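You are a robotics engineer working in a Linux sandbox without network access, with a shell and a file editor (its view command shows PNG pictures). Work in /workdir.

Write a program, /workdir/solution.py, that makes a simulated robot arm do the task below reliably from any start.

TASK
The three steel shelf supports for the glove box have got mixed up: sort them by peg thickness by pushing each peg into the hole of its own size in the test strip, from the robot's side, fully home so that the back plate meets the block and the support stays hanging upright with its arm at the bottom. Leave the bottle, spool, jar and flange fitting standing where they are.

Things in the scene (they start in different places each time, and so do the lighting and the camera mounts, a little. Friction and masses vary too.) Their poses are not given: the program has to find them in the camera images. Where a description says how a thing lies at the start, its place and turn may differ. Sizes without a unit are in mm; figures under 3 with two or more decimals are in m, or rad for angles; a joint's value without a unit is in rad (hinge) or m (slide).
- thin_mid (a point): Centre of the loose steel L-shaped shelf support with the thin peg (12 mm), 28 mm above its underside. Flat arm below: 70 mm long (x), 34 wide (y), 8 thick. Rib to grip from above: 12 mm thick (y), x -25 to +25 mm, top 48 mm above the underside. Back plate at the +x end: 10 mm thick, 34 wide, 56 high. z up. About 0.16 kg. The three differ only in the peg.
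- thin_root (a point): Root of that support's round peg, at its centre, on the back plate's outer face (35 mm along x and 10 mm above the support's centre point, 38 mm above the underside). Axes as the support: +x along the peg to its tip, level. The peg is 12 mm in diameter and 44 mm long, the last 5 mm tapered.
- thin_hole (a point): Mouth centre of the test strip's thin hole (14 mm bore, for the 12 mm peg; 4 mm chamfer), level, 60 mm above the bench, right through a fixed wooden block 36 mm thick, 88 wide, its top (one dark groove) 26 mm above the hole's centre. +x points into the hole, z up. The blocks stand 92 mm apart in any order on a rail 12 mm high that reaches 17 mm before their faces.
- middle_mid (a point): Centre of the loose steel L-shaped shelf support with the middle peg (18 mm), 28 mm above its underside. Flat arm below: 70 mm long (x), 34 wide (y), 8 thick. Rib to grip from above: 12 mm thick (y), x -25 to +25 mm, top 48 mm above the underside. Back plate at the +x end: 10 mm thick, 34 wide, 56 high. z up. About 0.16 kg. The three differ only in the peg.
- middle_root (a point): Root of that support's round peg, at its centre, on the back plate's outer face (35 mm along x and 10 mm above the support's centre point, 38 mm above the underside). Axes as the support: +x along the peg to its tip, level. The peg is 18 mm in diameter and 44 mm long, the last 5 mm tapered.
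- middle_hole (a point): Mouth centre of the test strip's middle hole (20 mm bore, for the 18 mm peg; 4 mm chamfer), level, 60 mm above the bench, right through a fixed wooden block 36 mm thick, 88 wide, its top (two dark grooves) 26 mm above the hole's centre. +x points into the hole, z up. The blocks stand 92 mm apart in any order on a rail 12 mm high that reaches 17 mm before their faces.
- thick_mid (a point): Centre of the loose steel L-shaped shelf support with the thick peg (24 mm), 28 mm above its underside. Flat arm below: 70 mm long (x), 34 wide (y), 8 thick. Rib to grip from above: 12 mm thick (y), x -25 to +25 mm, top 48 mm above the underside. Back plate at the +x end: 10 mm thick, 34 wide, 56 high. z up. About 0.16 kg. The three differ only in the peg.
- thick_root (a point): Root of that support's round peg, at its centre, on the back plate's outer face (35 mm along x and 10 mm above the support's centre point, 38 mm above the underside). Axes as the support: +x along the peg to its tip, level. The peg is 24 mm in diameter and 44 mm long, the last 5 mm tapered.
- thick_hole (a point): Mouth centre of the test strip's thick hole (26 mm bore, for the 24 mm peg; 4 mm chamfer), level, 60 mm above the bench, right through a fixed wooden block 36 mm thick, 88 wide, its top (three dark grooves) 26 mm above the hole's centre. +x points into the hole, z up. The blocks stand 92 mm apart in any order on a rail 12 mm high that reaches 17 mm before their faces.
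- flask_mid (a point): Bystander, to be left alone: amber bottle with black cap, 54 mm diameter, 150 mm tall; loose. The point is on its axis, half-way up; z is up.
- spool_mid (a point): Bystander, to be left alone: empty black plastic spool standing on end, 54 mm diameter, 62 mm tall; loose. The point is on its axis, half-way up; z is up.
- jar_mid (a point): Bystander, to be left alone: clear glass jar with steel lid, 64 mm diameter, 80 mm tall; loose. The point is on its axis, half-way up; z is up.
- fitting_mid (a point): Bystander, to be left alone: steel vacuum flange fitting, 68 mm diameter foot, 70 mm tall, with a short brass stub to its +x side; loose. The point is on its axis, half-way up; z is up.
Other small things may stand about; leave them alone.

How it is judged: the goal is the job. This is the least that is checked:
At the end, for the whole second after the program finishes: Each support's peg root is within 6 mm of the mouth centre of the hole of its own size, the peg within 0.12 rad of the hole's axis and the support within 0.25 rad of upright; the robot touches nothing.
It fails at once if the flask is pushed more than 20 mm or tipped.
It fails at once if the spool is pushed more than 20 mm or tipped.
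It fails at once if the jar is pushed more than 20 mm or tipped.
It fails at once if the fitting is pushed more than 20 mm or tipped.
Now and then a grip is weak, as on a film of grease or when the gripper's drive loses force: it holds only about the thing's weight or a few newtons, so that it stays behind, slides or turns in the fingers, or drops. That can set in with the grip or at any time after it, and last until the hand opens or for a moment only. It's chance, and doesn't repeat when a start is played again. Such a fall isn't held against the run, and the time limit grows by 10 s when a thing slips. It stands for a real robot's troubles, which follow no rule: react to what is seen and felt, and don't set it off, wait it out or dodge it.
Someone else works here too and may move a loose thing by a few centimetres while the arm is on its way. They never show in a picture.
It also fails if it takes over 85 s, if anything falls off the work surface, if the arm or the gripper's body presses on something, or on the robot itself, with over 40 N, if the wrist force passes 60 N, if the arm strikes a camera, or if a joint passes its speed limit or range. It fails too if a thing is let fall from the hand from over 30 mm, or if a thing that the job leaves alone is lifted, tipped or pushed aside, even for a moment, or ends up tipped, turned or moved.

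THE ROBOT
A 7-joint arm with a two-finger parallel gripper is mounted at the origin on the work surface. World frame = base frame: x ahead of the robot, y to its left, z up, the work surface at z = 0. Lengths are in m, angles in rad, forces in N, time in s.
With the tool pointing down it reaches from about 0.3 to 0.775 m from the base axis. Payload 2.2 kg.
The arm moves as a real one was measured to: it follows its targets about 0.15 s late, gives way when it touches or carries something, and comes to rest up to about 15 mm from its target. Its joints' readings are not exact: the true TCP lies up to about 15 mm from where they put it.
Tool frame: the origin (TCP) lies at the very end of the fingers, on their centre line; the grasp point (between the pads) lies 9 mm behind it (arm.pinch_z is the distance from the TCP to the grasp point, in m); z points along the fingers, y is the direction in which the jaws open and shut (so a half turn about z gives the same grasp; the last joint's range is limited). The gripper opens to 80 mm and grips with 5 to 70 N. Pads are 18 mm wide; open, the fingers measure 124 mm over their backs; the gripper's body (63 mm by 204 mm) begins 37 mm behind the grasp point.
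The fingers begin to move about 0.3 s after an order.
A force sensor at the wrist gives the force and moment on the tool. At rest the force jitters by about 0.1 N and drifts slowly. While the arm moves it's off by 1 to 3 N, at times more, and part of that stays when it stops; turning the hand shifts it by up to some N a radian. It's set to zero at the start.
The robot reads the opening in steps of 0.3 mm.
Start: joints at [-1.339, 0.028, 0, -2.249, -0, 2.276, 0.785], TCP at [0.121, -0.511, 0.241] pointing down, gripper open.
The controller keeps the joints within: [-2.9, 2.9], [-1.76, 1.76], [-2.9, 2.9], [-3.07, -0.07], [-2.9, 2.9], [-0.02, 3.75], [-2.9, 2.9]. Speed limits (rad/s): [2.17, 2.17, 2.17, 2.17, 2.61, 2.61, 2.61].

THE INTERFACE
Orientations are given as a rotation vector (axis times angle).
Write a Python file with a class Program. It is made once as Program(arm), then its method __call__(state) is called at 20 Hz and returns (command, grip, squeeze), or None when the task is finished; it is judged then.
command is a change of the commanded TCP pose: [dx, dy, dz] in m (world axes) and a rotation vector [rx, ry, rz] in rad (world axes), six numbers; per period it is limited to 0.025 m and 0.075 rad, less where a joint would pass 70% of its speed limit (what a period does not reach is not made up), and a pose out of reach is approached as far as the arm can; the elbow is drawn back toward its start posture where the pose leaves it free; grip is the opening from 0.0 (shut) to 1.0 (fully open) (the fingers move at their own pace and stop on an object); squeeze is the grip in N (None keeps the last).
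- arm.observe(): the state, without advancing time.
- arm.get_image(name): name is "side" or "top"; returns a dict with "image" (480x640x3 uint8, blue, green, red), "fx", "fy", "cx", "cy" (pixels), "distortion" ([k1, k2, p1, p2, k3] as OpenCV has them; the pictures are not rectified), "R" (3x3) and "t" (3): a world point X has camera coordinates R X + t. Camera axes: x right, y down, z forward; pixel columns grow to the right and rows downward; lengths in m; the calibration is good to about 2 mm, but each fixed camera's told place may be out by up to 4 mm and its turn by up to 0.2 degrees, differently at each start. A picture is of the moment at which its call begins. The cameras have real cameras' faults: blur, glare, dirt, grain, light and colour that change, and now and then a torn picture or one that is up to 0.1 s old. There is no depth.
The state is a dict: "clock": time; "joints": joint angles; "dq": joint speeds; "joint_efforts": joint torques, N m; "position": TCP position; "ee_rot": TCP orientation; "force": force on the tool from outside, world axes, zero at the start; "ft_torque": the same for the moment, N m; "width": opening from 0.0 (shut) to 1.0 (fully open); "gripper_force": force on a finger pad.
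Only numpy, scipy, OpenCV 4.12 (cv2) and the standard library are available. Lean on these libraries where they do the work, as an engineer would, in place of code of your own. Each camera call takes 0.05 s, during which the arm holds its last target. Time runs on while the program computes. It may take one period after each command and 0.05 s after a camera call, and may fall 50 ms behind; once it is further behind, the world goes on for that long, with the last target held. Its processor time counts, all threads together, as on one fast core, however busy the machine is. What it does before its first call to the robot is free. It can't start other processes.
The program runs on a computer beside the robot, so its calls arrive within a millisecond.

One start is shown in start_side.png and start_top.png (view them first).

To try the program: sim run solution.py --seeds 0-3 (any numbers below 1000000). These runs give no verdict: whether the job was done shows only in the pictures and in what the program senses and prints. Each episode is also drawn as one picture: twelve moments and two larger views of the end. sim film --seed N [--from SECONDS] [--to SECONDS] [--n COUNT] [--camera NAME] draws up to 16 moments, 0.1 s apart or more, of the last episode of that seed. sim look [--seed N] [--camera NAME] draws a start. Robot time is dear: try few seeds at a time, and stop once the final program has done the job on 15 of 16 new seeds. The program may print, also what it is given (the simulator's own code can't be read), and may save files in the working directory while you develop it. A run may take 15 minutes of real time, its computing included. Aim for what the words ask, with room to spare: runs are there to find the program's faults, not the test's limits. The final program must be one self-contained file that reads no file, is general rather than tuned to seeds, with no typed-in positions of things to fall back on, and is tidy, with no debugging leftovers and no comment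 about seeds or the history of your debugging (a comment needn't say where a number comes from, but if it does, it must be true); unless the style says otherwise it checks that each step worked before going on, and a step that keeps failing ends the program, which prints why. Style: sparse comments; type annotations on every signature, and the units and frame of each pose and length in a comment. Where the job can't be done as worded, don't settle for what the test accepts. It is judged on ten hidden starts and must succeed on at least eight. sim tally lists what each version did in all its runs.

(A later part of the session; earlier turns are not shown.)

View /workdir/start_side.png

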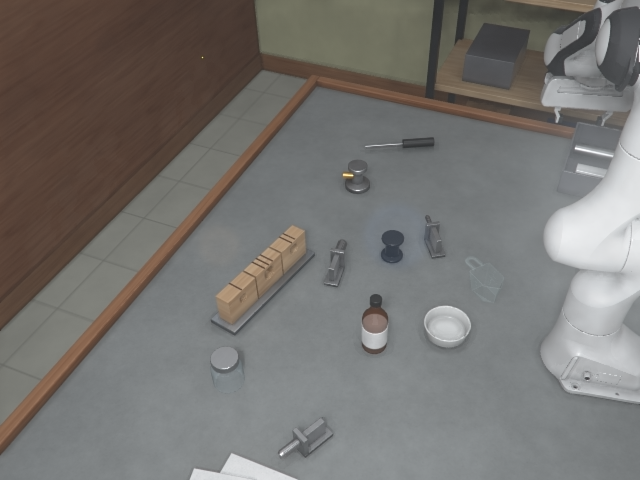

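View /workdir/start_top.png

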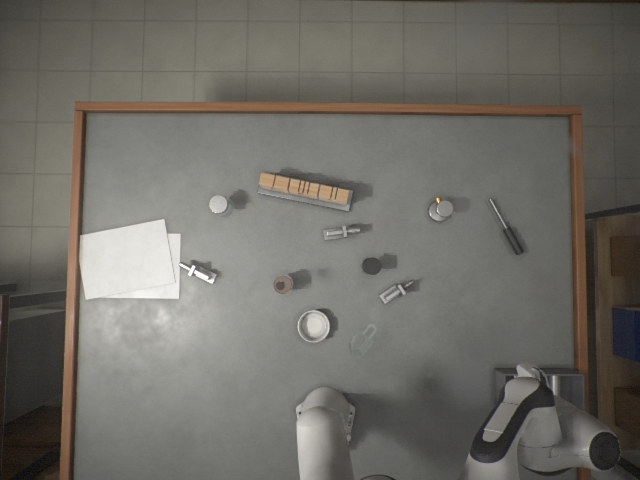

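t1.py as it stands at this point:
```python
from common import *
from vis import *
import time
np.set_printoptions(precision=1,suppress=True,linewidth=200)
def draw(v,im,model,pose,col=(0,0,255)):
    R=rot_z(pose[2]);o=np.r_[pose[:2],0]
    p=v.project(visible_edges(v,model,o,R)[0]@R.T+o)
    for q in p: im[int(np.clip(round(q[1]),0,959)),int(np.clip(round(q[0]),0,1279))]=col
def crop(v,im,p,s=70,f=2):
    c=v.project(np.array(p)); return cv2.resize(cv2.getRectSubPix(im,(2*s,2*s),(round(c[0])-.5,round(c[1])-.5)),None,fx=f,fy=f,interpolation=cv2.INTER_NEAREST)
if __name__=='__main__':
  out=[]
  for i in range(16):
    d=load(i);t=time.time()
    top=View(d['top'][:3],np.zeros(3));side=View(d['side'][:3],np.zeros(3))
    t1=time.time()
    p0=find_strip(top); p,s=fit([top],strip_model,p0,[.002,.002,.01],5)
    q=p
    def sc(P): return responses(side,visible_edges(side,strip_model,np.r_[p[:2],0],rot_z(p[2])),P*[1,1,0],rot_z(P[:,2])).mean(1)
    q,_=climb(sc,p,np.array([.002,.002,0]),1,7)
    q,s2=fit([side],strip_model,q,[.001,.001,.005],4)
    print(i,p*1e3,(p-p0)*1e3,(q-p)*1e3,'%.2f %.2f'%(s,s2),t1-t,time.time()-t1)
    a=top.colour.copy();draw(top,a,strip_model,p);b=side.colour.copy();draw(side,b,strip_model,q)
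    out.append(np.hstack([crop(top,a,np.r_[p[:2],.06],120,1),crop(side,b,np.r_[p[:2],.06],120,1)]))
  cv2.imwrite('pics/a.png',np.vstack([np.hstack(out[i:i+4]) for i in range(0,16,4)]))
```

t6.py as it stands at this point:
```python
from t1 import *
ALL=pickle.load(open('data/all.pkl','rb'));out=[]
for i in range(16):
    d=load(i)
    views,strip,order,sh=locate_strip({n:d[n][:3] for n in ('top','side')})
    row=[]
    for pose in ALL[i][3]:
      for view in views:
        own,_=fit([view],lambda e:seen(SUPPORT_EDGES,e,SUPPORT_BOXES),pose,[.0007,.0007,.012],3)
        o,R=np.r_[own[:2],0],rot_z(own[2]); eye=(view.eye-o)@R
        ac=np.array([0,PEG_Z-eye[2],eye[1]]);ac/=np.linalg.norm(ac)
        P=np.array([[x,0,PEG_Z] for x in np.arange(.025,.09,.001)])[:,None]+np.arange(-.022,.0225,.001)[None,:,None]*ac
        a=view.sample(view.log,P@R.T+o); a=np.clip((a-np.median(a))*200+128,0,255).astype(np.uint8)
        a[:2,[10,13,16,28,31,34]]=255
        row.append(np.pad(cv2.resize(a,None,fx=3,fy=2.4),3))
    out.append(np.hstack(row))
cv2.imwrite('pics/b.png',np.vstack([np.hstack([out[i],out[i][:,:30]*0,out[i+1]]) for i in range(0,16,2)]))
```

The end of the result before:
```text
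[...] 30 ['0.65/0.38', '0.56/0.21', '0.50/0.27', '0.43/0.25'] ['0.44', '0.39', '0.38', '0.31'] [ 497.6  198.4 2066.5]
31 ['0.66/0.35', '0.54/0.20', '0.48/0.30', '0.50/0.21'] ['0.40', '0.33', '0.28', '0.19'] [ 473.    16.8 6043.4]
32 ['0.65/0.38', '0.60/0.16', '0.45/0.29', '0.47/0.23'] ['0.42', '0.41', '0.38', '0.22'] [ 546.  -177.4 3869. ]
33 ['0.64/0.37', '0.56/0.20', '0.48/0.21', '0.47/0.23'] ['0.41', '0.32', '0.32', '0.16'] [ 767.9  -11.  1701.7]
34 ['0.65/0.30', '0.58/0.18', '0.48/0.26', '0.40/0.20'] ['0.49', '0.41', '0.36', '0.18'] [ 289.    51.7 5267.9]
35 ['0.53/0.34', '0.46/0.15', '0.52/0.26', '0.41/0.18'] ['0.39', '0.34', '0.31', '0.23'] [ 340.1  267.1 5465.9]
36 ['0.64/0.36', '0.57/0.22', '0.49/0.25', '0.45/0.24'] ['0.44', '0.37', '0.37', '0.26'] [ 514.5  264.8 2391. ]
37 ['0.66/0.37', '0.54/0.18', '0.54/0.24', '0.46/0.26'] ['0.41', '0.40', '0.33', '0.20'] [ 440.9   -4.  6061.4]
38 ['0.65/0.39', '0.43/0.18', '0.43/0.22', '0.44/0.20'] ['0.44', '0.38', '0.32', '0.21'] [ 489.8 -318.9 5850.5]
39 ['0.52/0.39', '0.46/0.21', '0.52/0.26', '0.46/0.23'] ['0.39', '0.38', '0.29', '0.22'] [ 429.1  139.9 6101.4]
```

```bash
cd /workdir; cat > t8.py <<'E'
from t1 import *
np.set_printoptions(precision=2)
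PR=pickle.load(open('data/pr.pkl','rb'))
def prof(a,hid):
    rows=np.arange(15,48); rows=rows[~hid[rows]]
    if len(rows)<5: return np.zeros(25)
    g=np.abs(np.median(np.gradient(a[rows],axis=1),0))
    f=g/(g+.012)
    return (f[24:]+f[24::-1])/2
def score(f):
    return np.array([f[r-1:r+3].mean()-f[r+3:r+8].mean() for r in (6,9,12)])
out=[];FS=[]
for i,pr in enumerate(PR):
    fs=np.array([[prof(*v) for v in pv] for pv in pr])
    sc=np.array([sum(score(f) for f in fv) for fv in fs])
    pm=sorted([(sum(sc[p[j],j] for j in range(3)),p) for p in itertools.permutations(range(3))])[::-1]
    print(i,'%.2f'%(pm[0][0]-pm[1][0]),*sc[list(pm[0][1])]); FS.append(fs[list(pm[0][1])])
    row=[np.pad(cv2.resize(np.clip((pr[j][v][0]-np.median(pr[j][v][0]))*200+128,0,255).astype(np.uint8),None,fx=1.6,fy=1.6),1) for v in (0,1) for j in pm[0][1]]
    out.append(np.pad(np.hstack(row),((2,2),(0,14))))
FS=np.array(FS); pickle.dump(FS,open('data/fs.pkl','wb'))
for v in (0,1): print((FS.mean(0)[:,v]*100).astype(int));print((FS.std(0)[:,v]*100).astype(int))
cv2.imwrite('pics/b.png',np.vstack([np.hstack(out[i:i+4]) for i in range(0,40,4)]))
E
python3 t8.py
```

View /workdir/pics/b.png

```text
0 0.12 [ 0.69  0.45 -0.25] [0.46 0.35 0.04] [0.39 0.35 0.23]
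1 0.39 [0.47 0.63 0.26] [-0.04  0.78  0.57] [0.12 0.42 0.6 ]
2 0.13 [0.53 0.26 0.09] [0.51 0.89 0.05] [0.36 0.46 0.05]
3 0.35 [ 0.53  0.3  -0.02] [0.19 0.77 0.35] [0.32 0.45 0.39]
4 0.22 [0.52 0.44 0.05] [0.39 0.53 0.23] [0.21 0.44 0.54]
5 0.71 [0.43 0.23 0.08] [0.01 0.98 0.65] [-0.39  0.45  0.84]
6 0.30 [ 0.57  0.4  -0.15] [0.03 0.73 0.48] [0.47 0.13 0.35]
7 0.58 [ 0.35  0.43 -0.07] [0.07 0.86 0.43] [-0.04  0.5   0.65]
8 0.01 [0.61 0.66 0.17] [0.4  0.46 0.11] [-0.05  0.39  0.95]
9 0.33 [ 0.7   0.66 -0.01] [0.69 0.98 0.1 ] [0.34 0.36 0.31]
10 0.13 [0.12 0.34 0.09] [0.27 0.61 0.27] [0.   0.5  0.49]
11 0.13 [0.35 0.41 0.25] [0.24 0.89 0.45] [0.19 0.31 0.22]
12 0.33 [0.5  0.13 0.09] [0.21 0.17 0.15] [0.08 0.29 0.67]
13 0.14 [0.25 0.37 0.24] [0.39 0.81 0.37] [0.28 0.54 0.41]
14 0.00 [ 0.16  0.11 -0.09] [ 0.35  0.3  -0.24] [-0.03  0.39  0.48]
15 0.04 [0.53 0.63 0.1 ] [0.22 0.36 0.39] [0.02 0.27 0.38]
16 0.44 [ 0.67  0.39 -0.24] [ 0.43  0.61 -0.11] [0.18 0.67 0.39]
17 0.27 [0.42 0.3  0.06] [0.06 0.64 0.27] [-0.01  0.34  0.24]
18 0.70 [ 0.78  0.33 -0.22] [0.28 0.54 0.31] [-0.14  0.37  0.85]
19 0.17 [0.53 0.49 0.18] [0.41 0.55 0.1 ] [-0.09  0.52  0.32]
20 0.07 [0.73 0.32 0.11] [ 0.48  0.15 -0.09] [0.46 0.3  0.12]
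21 0.18 [ 0.23  0.15 -0.22] [ 0.24  0.57 -0.04] [0.34 0.86 0.42]
22 0.41 [0.62 0.52 0.03] [0.14 0.63 0.05] [0.04 0.56 0.4 ]
23 0.25 [0.53 0.54 0.16] [0.29 0.94 0.36] [0.44 0.33 0.33]
24 0.66 [ 0.55  0.33 -0.18] [-0.    0.6   0.17] [0.15 0.3  0.52]
25 0.35 [0.36 0.5  0.23] [0.35 0.83 0.22] [0.22 0.28 0.67]
26 0.17 [0.12 0.39 0.34] [0.4  0.84 0.41] [-0.15  0.57  0.82]
27 0.05 [ 0.26  0.19 -0.22] [ 0.56  0.54 -0.2 ] [0.26 0.34 0.56]
28 0.60 [ 0.64  0.35 -0.23] [0.3  0.88 0.26] [0.09 0.42 0.41]
29 0.07 [0.49 0.64 0.03] [0.29 0.52 0.13] [0.09 0.29 0.25]
30 0.20 [0.23 0.31 0.13] [0.33 0.61 0.31] [0.15 0.43 0.55]
31 0.65 [0.69 0.33 0.09] [0.45 0.83 0.25] [-0.05  0.71  0.78]
32 0.65 [ 0.5   0.16 -0.16] [0.22 0.69 0.27] [0.06 0.52 0.75]
33 0.19 [ 0.56  0.46 -0.13] [0.12 0.43 0.34] [0.03 0.48 0.58]
34 0.41 [ 0.57  0.48 -0.03] [0.17 1.   0.54] [0.48 0.46 0.41]
35 0.22 [0.6  0.32 0.06] [ 0.39  0.34 -0.12] [0.29 0.35 0.29]
36 0.30 [0.69 0.63 0.12] [0.31 0.95 0.35] [0.13 0.66 0.36]
37 0.43 [ 0.63  0.61 -0.01] [-0.02  0.98  0.64] [0.14 0.23 0.32]
38 0.10 [0.62 0.7  0.05] [0.08 0.94 0.46] [0.51 0.39 0.21]
39 0.16 [0.4  0.37 0.05] [0.24 0.37 0.34] [-0.11  0.49  1.  ]
[[69 73 77 78 76 71 63 64 65 62 54 42 34 30 29 29 29 31 31 33 33 33 34 34 34]
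 [69 74 76 76 75 70 64 62 72 73 67 58 49 41 35 32 31 29 30 30 29 31 32 33 34]
 [76 76 75 74 77 78 75 68 74 77 74 63 59 57 53 45 38 34 31 27 26 27 28 32 33]]
[[21 11 12 10 12 11 16 17 13 12 11 14 15 14 15 15 15 14 15 13 12 12 12 11 11]
 [20 12 13 16 15 17 16 19 11 10 13 15 13 12 14 15 16 16 14 14 15 15 13 12 11]
 [16 14 12 12 10  8 12 19 13 10  9 18 14 13 13 15 17 14 12 11 11 11 12 11 11]]
[[81 77 71 71 70 72 67 62 56 50 41 33 29 29 29 31 32 32 30 29 30 30 31 31 32]
 [75 70 71 71 75 73 70 64 70 73 68 52 37 28 27 29 29 27 26 25 25 26 27 28 28]
 [69 71 72 74 72 73 71 68 72 75 67 62 62 56 48 38 33 30 29 30 28 28 29 29 29]]
[[ 9 11 13 16 16 12 11 12 15 14 13 14 15 15 16 16 16 16 15 14 13 12 12 14 13]
 [16 14 14 16 13 15 13 16 14 14 15 19 17 16 17 15 14 12 13 16 14 14 14 15 16]
 [24 18 16 15 15 12 13 15 13 10 13 18 17 16 15 14 14 14 15 16 15 14 16 17 16]]
```

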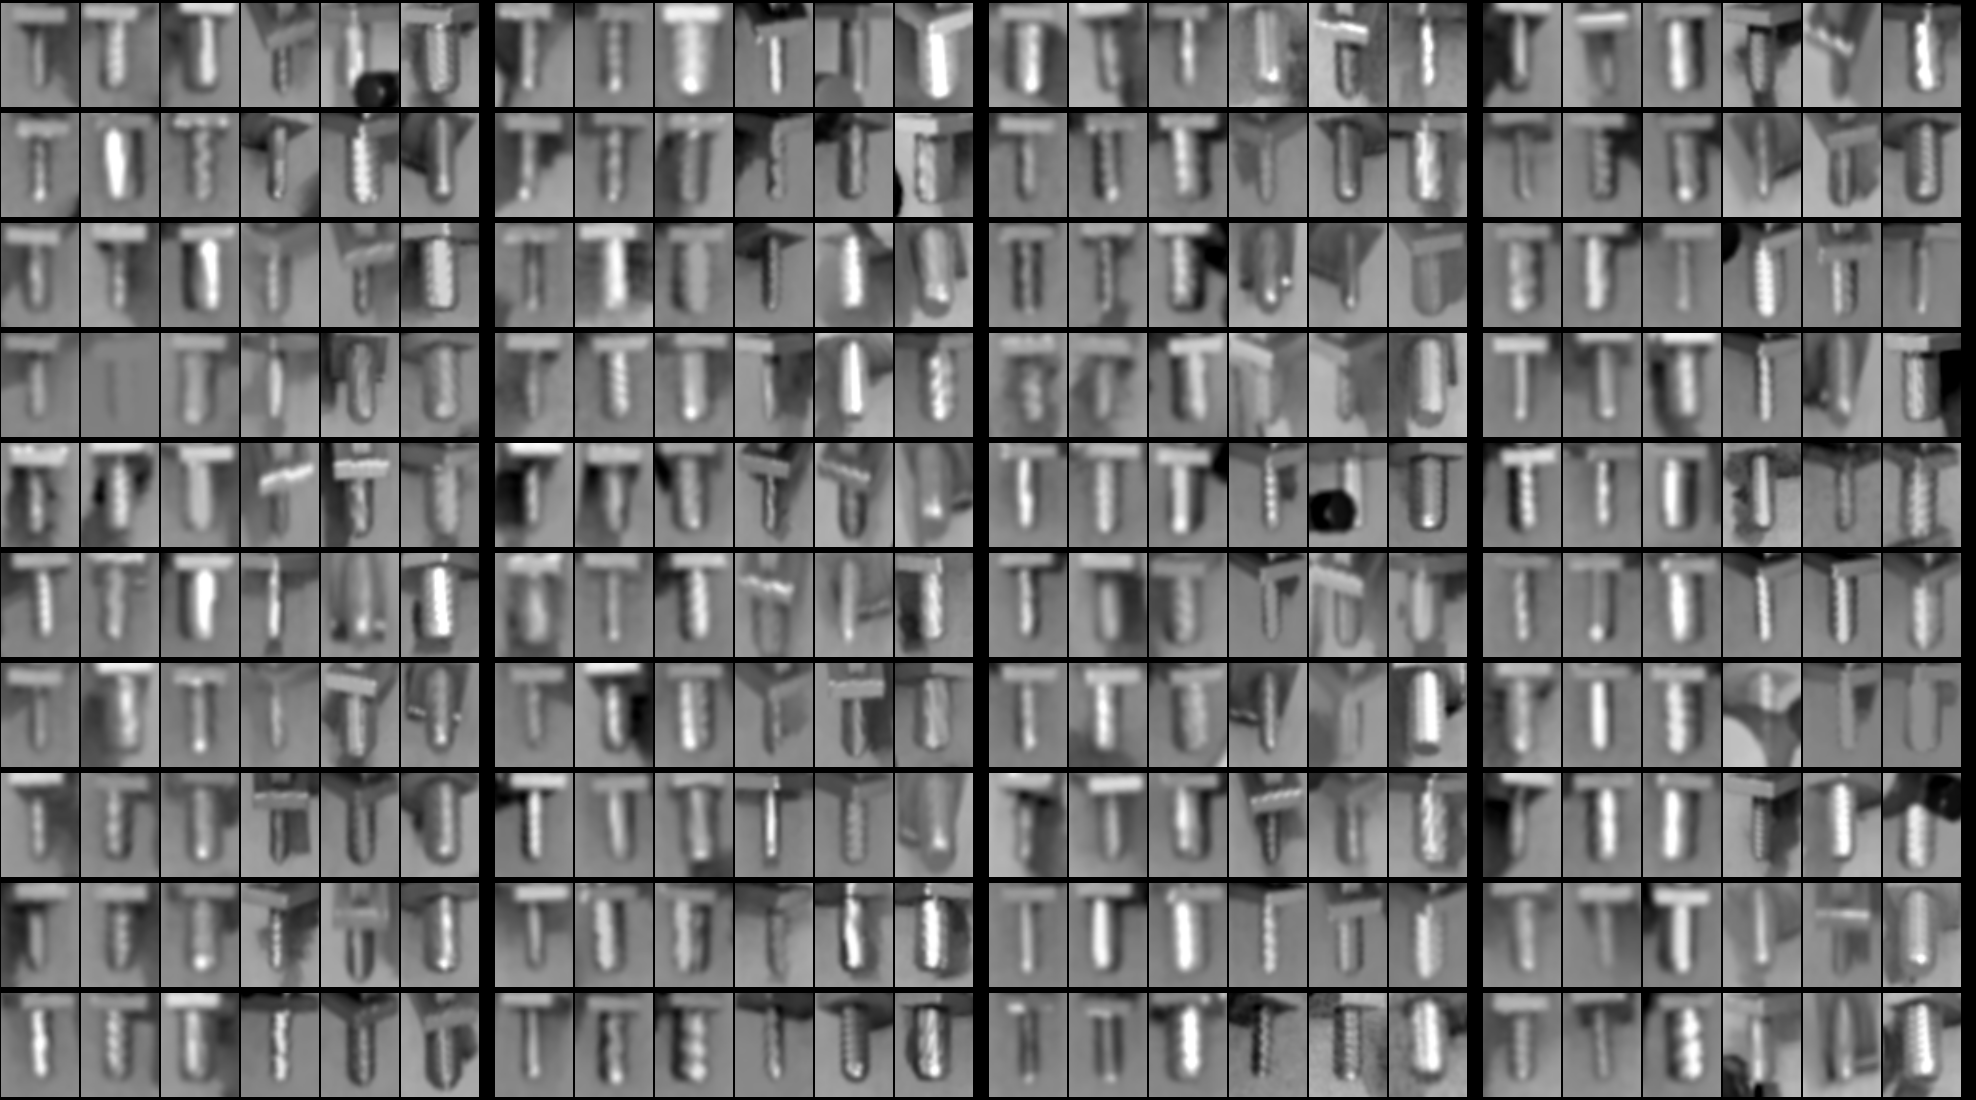

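```bash
cd /workdir; cat > t8.py <<'E'
from t1 import *
np.set_printoptions(precision=2)
PR=pickle.load(open('data/pr.pkl','rb'))
def prof(a,hid,c=.01):
    rows=np.arange(15,49); rows=rows[~hid[rows]]
    if len(rows)<5: return np.zeros((2,25))
    g=np.gradient(ndimage.uniform_filter1d(a,7,0)[rows],axis=1)
    f=(g/(np.abs(g)+c)).mean(0)
    return np.array([f[24:],-f[24::-1]])
def score(f):
    f=f.mean(0)
    return np.array([f[r:r+3].mean()-f[r-4:r-1].mean() for r in (6,9,12)])
out=[];FS=[];LAB=[]
for i,pr in enumerate(PR):
    fs=np.array([[prof(*v) for v in pv] for pv in pr])
    sc=np.array([sum(score(f) for f in fv) for fv in fs])
    pm=sorted([(sum(sc[p[j],j] for j in range(3)),p) for p in itertools.permutations(range(3))])[::-1]
    print(i,'%.2f'%(pm[0][0]-pm[1][0]),*sc[list(pm[0][1])]); FS.append(fs[list(pm[0][1])]);LAB.append(pm[0][1])
    row=[np.pad(cv2.resize(np.clip((pr[j][v][0]-np.median(pr[j][v][0]))*300+128,0,255).astype(np.uint8),None,fx=1.6,fy=1.6),1) for v in (0,1) for j in pm[0][1]]
    out.append(np.pad(np.hstack(row),((2,2),(0,14))))
FS=np.array(FS); pickle.dump(LAB,open('data/lab.pkl','wb'))
for v in (0,1): print((FS.mean((0,3))[:,v]*100).astype(int));print((FS.mean(3).std(0)[:,v]*100).astype(int))
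cv2.imwrite('pics/b.png',np.vstack([np.hstack(out[i:i+4]) for i in range(0,40,4)]))
E
python3 t8.py
```

View /workdir/pics/b.png

```text
0 0.37 [ 2.16  0.12 -0.89] [0.63 0.43 1.09] [-0.79  0.77  1.8 ]
1 2.30 [ 1.38  0.03 -0.28] [ 1.55  2.5  -0.99] [-0.36  0.04  0.45]
2 1.33 [ 2.03  0.84 -0.84] [ 1.84  1.98 -0.74] [-0.94  0.54  1.52]
3 0.17 [0.88 0.79 0.68] [ 0.31  0.39 -0.69] [0.01 1.12 1.65]
4 1.97 [ 2.44  0.21 -0.61] [0.84 2.04 0.46] [0.03 0.95 1.34]
5 0.06 [ 0.23  0.25 -0.16] [ 2.13  2.21 -1.  ] [ 0.24 -0.07  0.79]
6 1.97 [ 1.97  0.78 -0.7 ] [ 1.5   2.27 -0.34] [-0.81  1.03  2.73]
7 1.44 [ 1.83  0.79 -0.48] [ 1.71  2.1  -0.66] [0.17 1.35 1.03]
8 0.55 [ 1.29  1.14 -0.36] [0.36 0.75 0.52] [-0.4   0.33  0.88]
9 0.12 [ 2.68 -0.17 -1.21] [-0.67  0.58  1.93] [-0.07  0.36  1.83]
10 0.91 [ 2.2   0.61 -0.52] [1.7  1.28 0.15] [-0.82  1.25  1.03]
11 2.20 [ 2.    0.94 -0.69] [-0.45  1.91 -0.02] [-0.37  1.09  1.35]
12 0.43 [0.71 0.81 0.41] [0.63 1.16 0.04] [-0.85  1.26  1.63]
13 0.56 [ 0.58  0.84 -0.24] [-0.12  0.99  1.32] [-0.05  0.56  1.45]
14 0.30 [0.69 0.76 0.1 ] [-0.97  0.68  0.7 ] [-0.14  0.61  0.94]
15 1.15 [ 1.74  1.3  -0.79] [0.57 1.28 0.81] [-1.1   0.03  1.88]
16 0.55 [ 1.39 -0.21 -0.11] [0.81 0.81 1.17] [-0.35  0.4   1.31]
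17 1.55 [1.67 0.52 0.35] [1.2  1.63 0.27] [-0.03  0.97  1.16]
18 0.01 [0.71 0.92 0.44] [0.31 0.54 0.67] [-0.42  1.36  1.76]
19 0.76 [ 1.34  1.27 -0.61] [0.92 1.6  0.41] [0.35 0.52 0.55]
20 0.32 [-0.09  0.73  1.66] [-0.77  0.38  0.71] [-0.4   0.5   2.03]
21 0.77 [0.75 1.36 0.13] [0.03 1.4  0.69] [-0.29  0.47  1.68]
22 0.70 [ 1.16  1.33 -0.48] [ 0.76  1.64 -0.78] [-0.11  0.68  0.66]
23 2.11 [ 1.98  1.33 -0.66] [ 1.1   2.56 -0.72] [-0.1   1.07  2.  ]
24 1.63 [ 1.32  0.61 -0.59] [1.23 2.15 0.05] [-0.51  0.3   1.03]
25 1.07 [ 2.26  0.83 -0.79] [1.2  0.83 0.04] [-1.12  0.82  2.72]
26 1.57 [ 1.74  1.77 -0.34] [-0.11  1.74  0.36] [-0.37  0.18  0.37]
27 0.72 [0.36 0.62 0.77] [0.06 1.03 0.46] [-1.15  0.85  2.38]
28 2.22 [ 2.4   0.3  -0.66] [ 1.05  1.54 -0.35] [-0.14  0.93  1.26]
29 0.74 [ 1.73  1.47 -0.76] [1.23 1.72 0.18] [-0.01  0.65  1.52]
30 0.39 [ 1.22  1.06 -0.21] [0.89 1.11 0.08] [0.01 1.14 1.21]
31 0.15 [0.57 0.34 0.56] [-0.58  0.63  0.16] [-0.01  1.32  1.01]
32 0.08 [ 1.91  1.59 -0.7 ] [-0.31  1.56  1.14] [1.04 0.72 0.38]
33 1.17 [ 1.41  0.41 -0.59] [0.36 0.95 0.  ] [-0.3   0.82  1.05]
34 2.49 [ 2.06  1.19 -0.61] [ 0.15  1.77 -0.27] [-0.57  0.47  2.54]
35 0.61 [1.32 0.29 0.1 ] [0.42 1.32 0.34] [0.37 1.19 0.82]
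36 1.50 [ 2.25  1.5  -0.9 ] [ 0.99  1.75 -0.25] [-0.21  0.7   1.13]
37 3.66 [ 2.89  0.19 -1.17] [ 1.29  2.58 -0.76] [-0.    1.56  1.89]
38 0.55 [ 1.16  0.28 -0.95] [ 2.26  1.94 -1.41] [-0.63  0.47  2.25]
39 1.11 [1.34 1.28 0.53] [ 0.8   1.85 -0.1 ] [-0.32  0.48  0.56]
[[  0 -45 -67 -74 -70 -51 -17  15  33  37  35  32  28  24  23  23  25  27  29  31  31  32  31  30  29]
 [  0 -30 -44 -56 -65 -65 -51 -22   2  13  20  29  35  37  33  29  25  21  19  18  16  16  17  18  19]
 [  0  -5 -18 -36 -52 -65 -65 -58 -50 -44 -36 -14  13  31  40  42  42  38  32  26  21  19  19  19  19]]
[[ 0 28 28 24 23 34 38 33 33 32 28 21 16 17 18 16 14 15 15 14 14 15 15 15 15]
 [ 0 30 36 35 32 31 33 37 42 44 43 35 27 19 16 16 17 17 17 19 21 22 21 21 21]
 [ 0 10 24 32 33 29 31 33 36 37 33 26 29 30 29 26 20 18 18 19 20 21 21 21 21]]
[[  0 -19 -45 -51 -36 -16   6  26  36  36  30  22  16  13  14  16  17  18  19  22  25  26  26  25  24]
 [  0 -17 -35 -53 -65 -64 -48 -18  20  31  32  31  22  14  12  15  16  16  16  15  17  20  22  24  24]
 [  0 -20 -40 -60 -66 -71 -71 -64 -51 -44 -31  -2  16  25  30  32  31  29  26  25  25  25  25  25  25]]
[[ 0 27 37 34 31 34 38 43 38 30 22 17 20 22 22 21 21 20 20 19 17 15 16 19 20]
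 [ 0 28 40 42 35 33 36 38 47 46 41 34 27 24 23 21 21 22 21 22 20 20 20 20 20]
 [ 0 26 34 31 27 22 20 25 35 36 33 37 38 35 27 21 19 18 17 18 17 16 17 17 17]]
```

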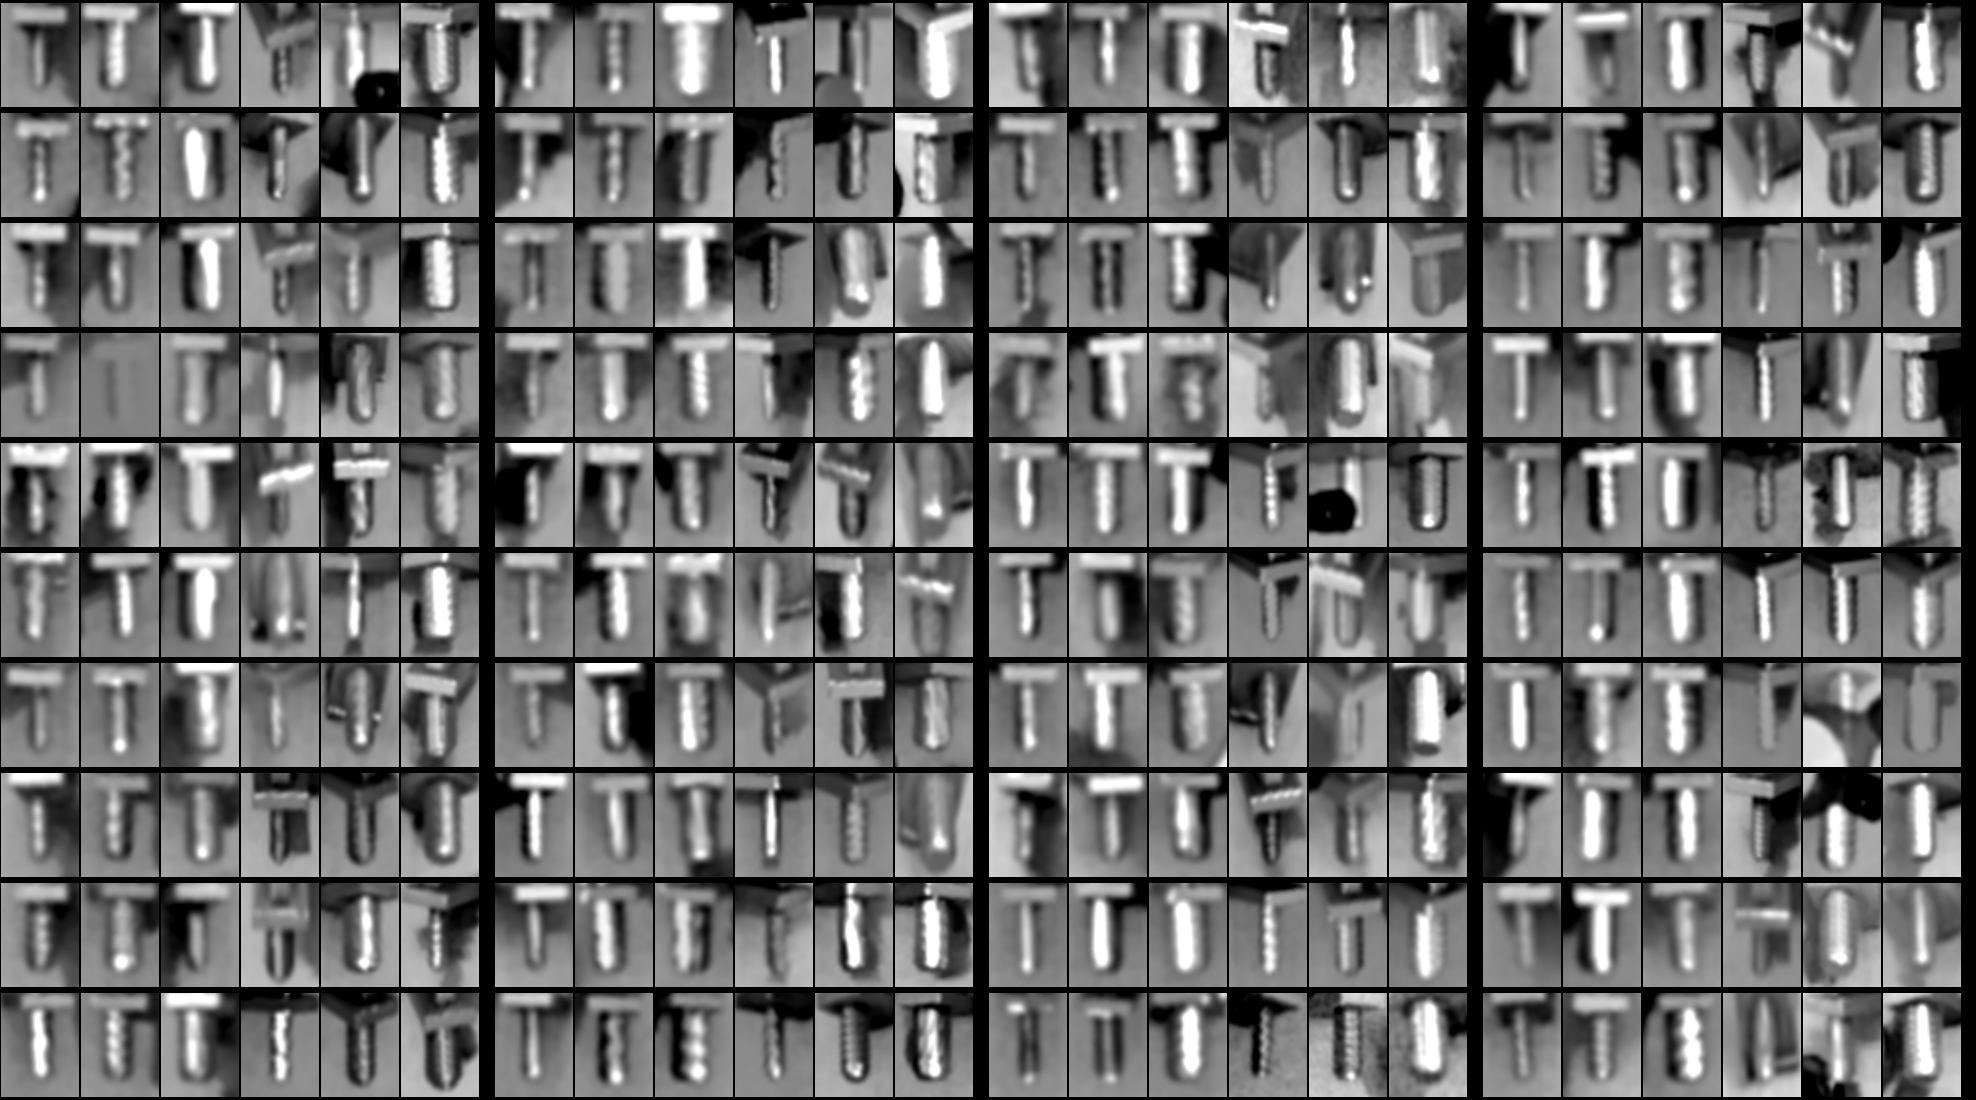

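```bash
cd /workdir; cat > t9.py <<'E'
from t1 import *
np.set_printoptions(precision=2)
PR=pickle.load(open('data/pr.pkl','rb'));ALL=pickle.load(open('data/all.pkl','rb'))
def prof(a,hid,c=.01):
    rows=np.arange(17,50); rows=rows[~hid[rows]]
    if len(rows)<5: return np.zeros((2,25))
    g=np.gradient(ndimage.uniform_filter1d(a,7,0)[rows],axis=1)
    f=(g/(np.abs(g)+c)).mean(0)
    return np.array([f[24:],-f[24::-1]])
def score(f):
    a=np.abs(f).mean(0);s=f.mean(0)
    return np.array([0,a[9:12].mean(),a[9:12].mean()+a[12:15].mean()])+.5*np.array([0,-s[6:9].mean(),-s[6:9].mean()-s[9:12].mean()])
out=[];LAB=[]
for i,pr in enumerate(PR):
    fs=np.array([[prof(*v) for v in pv] for pv in pr])
    sc=np.array([sum(score(f) for f in fv) for fv in fs])
    pm=sorted([(sum(sc[p[j],j] for j in range(3)),p) for p in itertools.permutations(range(3))])[::-1]
    print(i,'%.2f'%(pm[0][0]-pm[1][0]),end='; ');LAB.append(pm[0][1])
    d=load(i);views,strip,order,sh=locate_strip({n:d[n][:3] for n in ('top','side')})
    row=[]
    for v in views:
      for j in pm[0][1]:
        p=ALL[i][3][j];o,R=np.r_[p[:2],0],rot_z(p[2]); eye=(v.eye-o)@R
        ac=np.array([0,PEG_Z-eye[2],eye[1]]);ac/=np.linalg.norm(ac)
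        P=np.array([[x,0,PEG_Z] for x in np.arange(.03,.09,.00045)])[:,None]+np.arange(-.022,.0225,.00045)[None,:,None]*ac
        a=v.sample(v.colour,P@R.T+o).astype(float);a=np.log(a+20);a=np.clip((a-np.median(a,(0,1)))*220+128,0,255).astype(np.uint8)
        row.append(np.pad(a,((1,1),(1,1),(0,0))))
    r=np.pad(np.hstack(row),((2,2),(0,24),(0,0)));cv2.putText(r,str(i),(r.shape[1]-24,20),0,.5,(0,255,255));out.append(r)
pickle.dump(LAB,open('data/lab.pkl','wb'));out+=[out[0]*0]*2
for k in (0,1): cv2.imwrite(f'pics/b{k}.png',np.vstack([np.hstack(out[i:i+3]) for i in range(21*k,21*k+21,3)]))
E
python3 t9.py
```

View /workdir/pics/b0.png

View /workdir/pics/b1.png

```text
0 0.12; 1 0.66; 2 0.06; 3 0.20; 4 0.67; 5 0.36; 6 0.87; 7 0.74; 8 0.35; 9 0.11; 10 0.16; 11 0.91; 12 0.11; 13 0.12; 14 0.00; 15 0.63; 16 0.22; 17 0.44; 18 0.47; 19 0.25; 20 0.51; 21 0.51; 22 0.34; 23 0.67; 24 0.84; 25 0.95; 26 0.75; 27 0.22; 28 0.82; 29 0.50; 30 0.46; 31 0.36; 32 0.38; 33 0.51; 34 1.07; 35 0.44; 36 0.56; 37 1.27; 38 0.67; 39 0.14;
```

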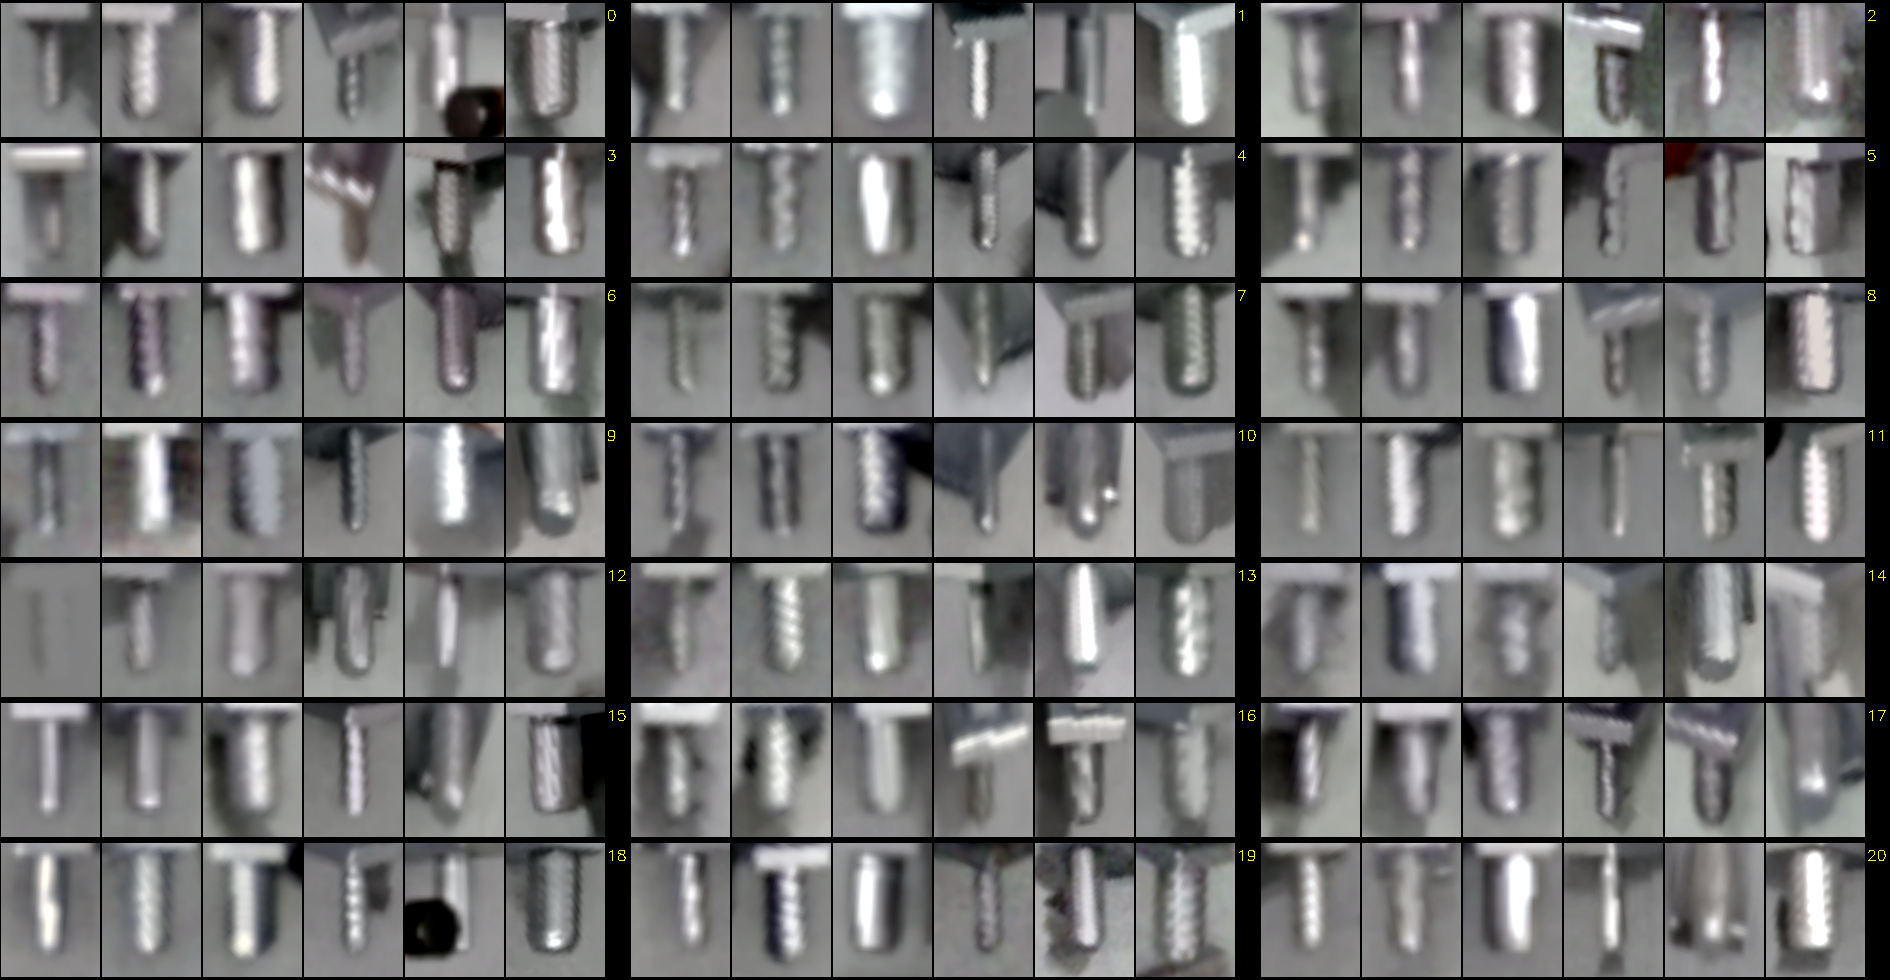

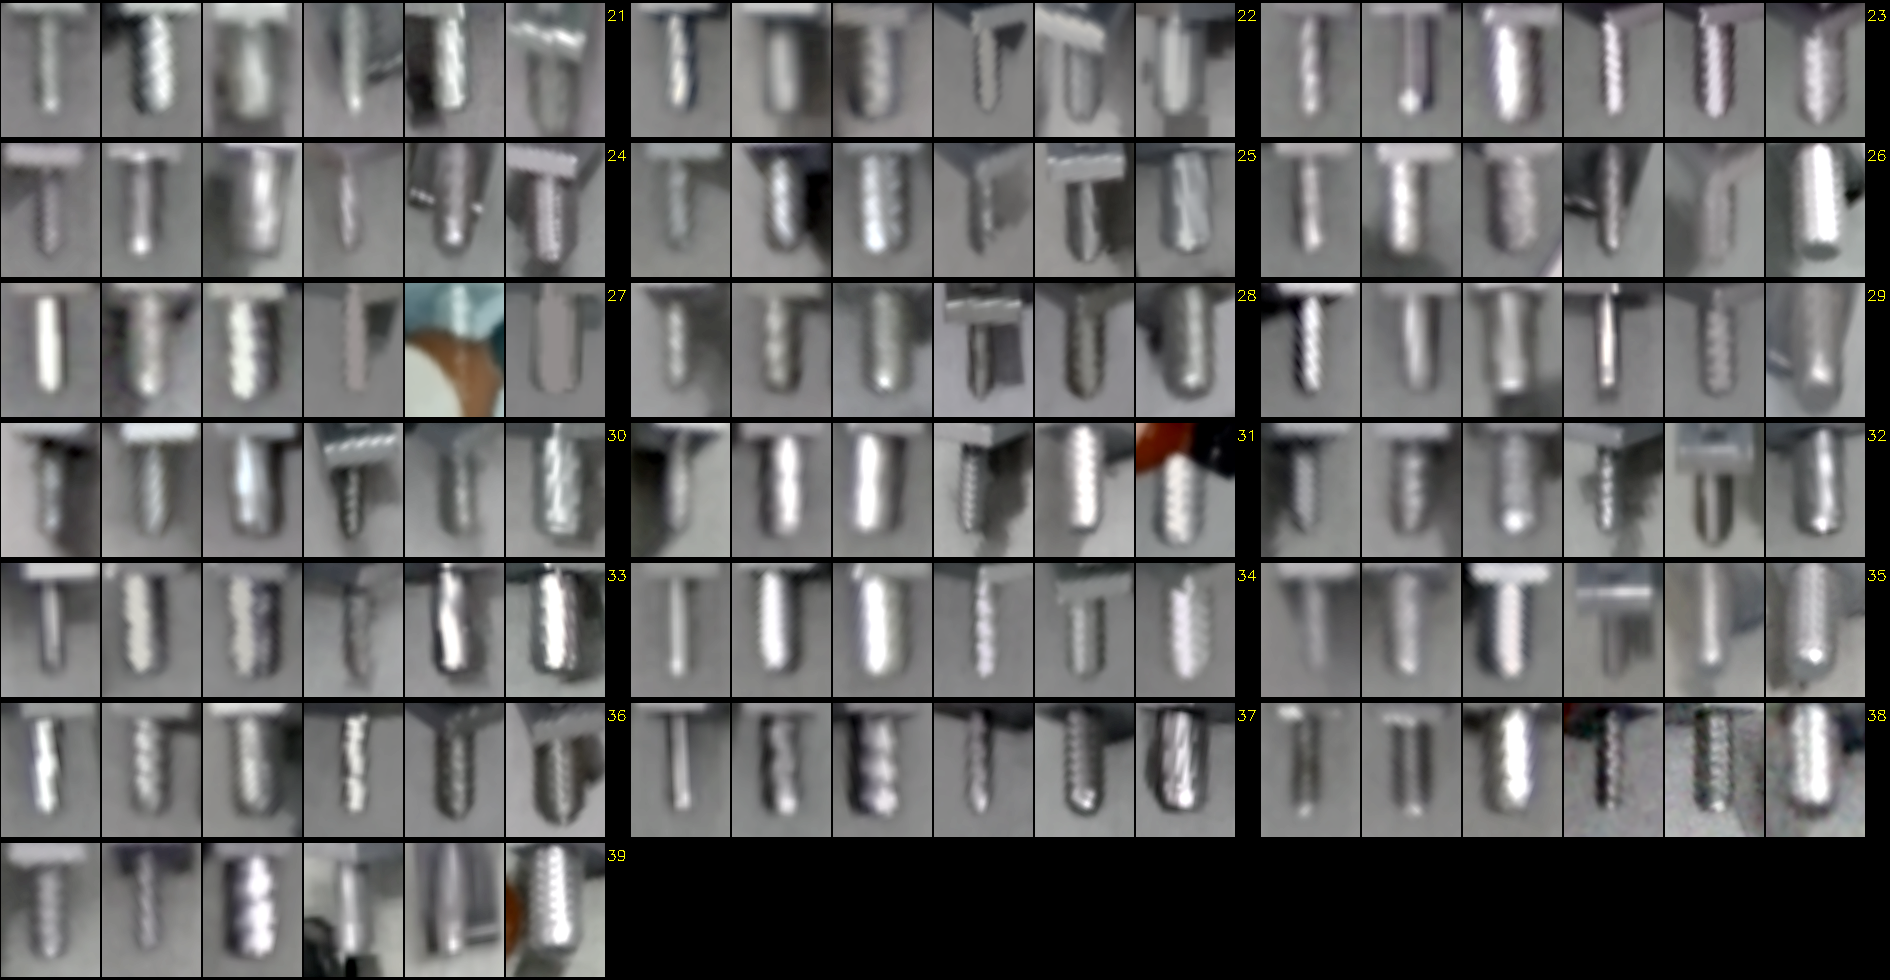

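```bash
cd /workdir; cat > t10.py <<'E'
from t1 import *
import os
np.set_printoptions(precision=2)
ALL=pickle.load(open('data/all.pkl','rb'));LAB=[list(l) for l in pickle.load(open('data/lab.pkl','rb'))]
for i,(a,b) in {2:(0,1),12:(0,1),14:(1,2),39:(0,1)}.items(): LAB[i][a],LAB[i][b]=LAB[i][b],LAB[i][a]
if not os.path.exists('data/pc.pkl'):
  PC=[]
  for i in range(40):
    d=load(i)
    for fr in (slice(0,3),slice(2,5)):
      views,strip,order,sh=locate_strip({n:d[n][fr] for n in ('top','side')});pr=[]
      for j in LAB[i]:
        pv=[]
        for v in views:
          own=max((fit([v],support_model(r),ALL[i][3][j],[.0007,.0007,.012],3) for r in (.009,)),key=lambda a:a[1])[0]
          own=(own+ALL[i][3][j])/2
          o,R=np.r_[own[:2],0],rot_z(own[2]); eye=(v.eye-o)@R
          ac=np.array([0,PEG_Z-eye[2],eye[1]]);ac/=np.linalg.norm(ac)
          P=np.array([[x,0,PEG_Z] for x in np.arange(25,95)/1e3])[:,None]+np.arange(-24,25)[None,:,None]*ac/1e3
          back=np.array([(hidden(P[:,k]-50*(eye-P[:,k])*0,2*P[:,k]-eye,SUPPORT_BOXES)) for k in range(49)]).T if 0 else None
          pts=P.reshape(-1,3); m=(hidden(pts,eye,SUPPORT_BOXES)|hidden(pts,2*P[35,24]-eye,SUPPORT_BOXES)).reshape(P.shape[:2])
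          pv.append((v.sample(v.log,P@R.T+o),np.log(v.sample(v.colour,P@R.T+o)+20.),hidden(P[:,24],eye,SUPPORT_BOXES),m,eye))
        pr.append(pv)
      PC.append(pr)
  pickle.dump(PC,open('data/pc.pkl','wb'));pickle.dump(LAB,open('data/lab_true.pkl','wb'))
PC=pickle.load(open('data/pc.pkl','rb'))
def bands(f,e): 
    f=(f[24:]+f[24::-1])/2; return np.array([f[a:a+3].mean() for a in e])
def feat(a,col,hid,m,eye,c):
    rows=np.arange(17,50); rows=rows[~hid[rows]]
    if len(rows)<5: rows=np.arange(45,50)
    g=np.gradient(ndimage.uniform_filter1d(a,7,0),axis=1)
    f=(g/(np.abs(g)+c))[rows].mean(0); sg=np.sign(np.arange(49)-24)
    gx=np.gradient(a,axis=0); mag=np.hypot(gx,np.gradient(a,axis=1)); mm=(mag/(mag+c))[rows].mean(0)
    tip=np.abs(gx[47:58]).max(0); tip=tip/(tip+2*c)
    r=np.arange(max(rows[0],30),50) if rows[0]<45 else rows
    p=np.median(col[r],0); bg=np.median(col[58:68],0)
    d1=np.linalg.norm(p-np.where(sg[:,None]<0,p[5:8].mean(0),p[41:44].mean(0)),axis=1); d2=np.linalg.norm(p-bg,axis=1); d=np.minimum(d1,d2); d=d/(d+8*c)
    ch=p-p.mean(1,keepdims=True); dc=np.linalg.norm(ch-(bg-bg.mean(1,keepdims=True)).mean(0),axis=1); dc=dc/(dc+.02)
    return dict(abs=bands(abs(f),(6,9,12,15)),sgn=bands(f*sg,(3,6,9,12,15)),mag=bands(mm,(6,9,12,15)),tip=bands(tip,(3,6,9,12)),d=bands(d,(4,7,10,13)),dc=bands(dc,(4,7,10,13)))
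perms=np.array(list(itertools.permutations(range(3))))
def train(X,lam):
    n=X.shape[-1]; Z=np.stack([np.concatenate([X[:,p[1]]+X[:,p[2]],X[:,p[2]]],1) for p in perms],1); Z=Z-Z[:,:1]
    def L(w):
        s=Z@w; e=np.exp(s-s.max(1,keepdims=True));P=e/e.sum(1,keepdims=True)
        return -np.log(P[:,0]).sum()+lam*w@w,(P[...,None]*Z).sum((0,1))+2*lam*w
    return optimize.minimize(L,np.zeros(2*n),jac=True,method='L-BFGS-B').x,Z
if __name__=='__main__':
 for c in (.004,.01,.025):
  FT=[[[feat(*v,c) for v in pv] for pv in pr] for pr in PC]
  for keys in (['abs','sgn'],['mag','sgn'],['d'],['sgn','d'],['sgn','tip'],['abs','sgn','d'],['abs','sgn','tip'],['abs','sgn','dc'],['abs','sgn','d','tip','dc']):
    X=np.array([[sum(np.hstack([v[k] for k in keys]) for v in pv) for pv in pr] for pr in FT])
    w,Z=train(X,.1); M=[]
    for i in range(40):
        w,_=train(np.delete(X,[2*i,2*i+1],0),.1); M+=list(-(Z[2*i:2*i+2,1:]@w).max(1))
    print(c,keys,np.sort(M)[:8],np.argsort(M)[:4]//2,np.median(M).round(1))
E
python3 t10.py
```

```text
0.004 ['abs', 'sgn'] [-2.34 -2.04 -1.23 -1.18 -1.1  -0.98 -0.34  0.14] [ 2  2 13  9] 3.1
0.004 ['mag', 'sgn'] [-2.46 -2.   -1.49 -1.38 -1.09 -1.    0.6   0.65] [ 2  2 13 13] 2.9
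0.004 ['d'] [-4.14 -3.08 -1.68 -1.5  -1.36 -1.04 -0.85 -0.58] [10 10 30  2] 1.3
0.004 ['sgn', 'd'] [-2.71 -2.29 -0.58 -0.42 -0.2  -0.04  0.34  1.21] [ 2  2 13 13] 2.9
0.004 ['sgn', 'tip'] [-0.71 -0.7  -0.68 -0.56 -0.5  -0.32  0.48  0.62] [13  2 13  9] 3.6
0.004 ['abs', 'sgn', 'd'] [-2.33 -1.94 -0.22 -0.08 -0.05  0.17  0.25  0.6 ] [ 2  2 13  9] 3.1
0.004 ['abs', 'sgn', 'tip'] [-0.43 -0.42 -0.32 -0.19 -0.1  -0.09  0.91  1.12] [13  2 13  9] 3.4
0.004 ['abs', 'sgn', 'dc'] [-2.08 -1.98 -1.84 -1.72 -0.98 -0.85 -0.62 -0.13] [9 2 2 9] 3.2
0.004 ['abs', 'sgn', 'd', 'tip', 'dc'] [-0.53 -0.39 -0.16  0.25  0.45  0.47  0.78  1.16] [2 2 9 9] 3.5
0.01 ['abs', 'sgn'] [-2.12 -1.87 -0.84 -0.76 -0.56 -0.45 -0.3  -0.21] [ 2  2 13 13] 2.8
0.01 ['mag', 'sgn'] [-2.12 -1.75 -1.01 -1.    0.04  0.09  0.64  0.77] [ 2  2 13 13] 2.9
0.01 ['d'] [-3.67 -3.   -1.59 -1.15 -1.01 -0.77 -0.6  -0.56] [10 10 30 30] 1.4
0.01 ['sgn', 'd'] [-2.51 -2.18 -0.24 -0.2   0.06  0.38  0.62  0.94] [ 2  2 13 13] 2.8
0.01 ['sgn', 'tip'] [-0.53 -0.4  -0.24 -0.02  0.25  0.28  0.29  0.35] [13 13  2  2] 3.0
0.01 ['abs', 'sgn', 'd'] [-1.85 -1.51  0.15  0.18  0.35  0.43  0.52  0.55] [ 2  2 13 13] 3.1
0.01 ['abs', 'sgn', 'tip'] [-0.12 -0.04  0.21  0.42  0.67  0.83  0.85  0.98] [13 13  2  2] 3.5
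0.01 ['abs', 'sgn', 'dc'] [-1.86 -1.63 -1.32 -0.92 -0.71 -0.57 -0.56 -0.41] [2 2 9 9] 3.2
0.01 ['abs', 'sgn', 'd', 'tip', 'dc'] [0.14 0.16 0.59 0.73 0.82 0.82 1.01 1.11] [ 2  2  9 13] 3.5
0.025 ['abs', 'sgn'] [-1.66 -1.52 -0.69 -0.59 -0.57 -0.44 -0.06 -0.05] [ 2  2 39 13] 2.7
0.025 ['mag', 'sgn'] [-1.59 -1.35 -0.73 -0.66  0.42  0.44  0.54  0.57] [ 2  2 13 13] 2.8
0.025 ['d'] [-2.63 -2.27 -1.3  -1.26 -1.17 -1.15 -0.83 -0.75] [10 10 17 30] 1.5
0.025 ['sgn', 'd'] [-2.25 -1.99 -0.5  -0.2  -0.17  0.57  0.68  0.68] [ 2  2 12 13] 2.7
0.025 ['sgn', 'tip'] [-0.6  -0.42 -0.09 -0.09 -0.03 -0.02  0.73  0.76] [13 13  2  2] 2.8
0.025 ['abs', 'sgn', 'd'] [-1.28 -1.01  0.09  0.18  0.21  0.29  0.32  0.51] [ 2  2 12 13] 3.0
0.025 ['abs', 'sgn', 'tip'] [-0.16 -0.03  0.55  0.59  0.65  0.67  0.75  0.79] [13 13  2  2] 3.2
0.025 ['abs', 'sgn', 'dc'] [-1.52 -1.05 -0.96 -0.76 -0.6  -0.55 -0.42 -0.31] [ 2  2  9 39] 2.9
0.025 ['abs', 'sgn', 'd', 'tip', 'dc'] [0.46 0.67 0.68 0.69 0.77 0.78 0.8  1.07] [ 2 12 13  2] 3.2
```

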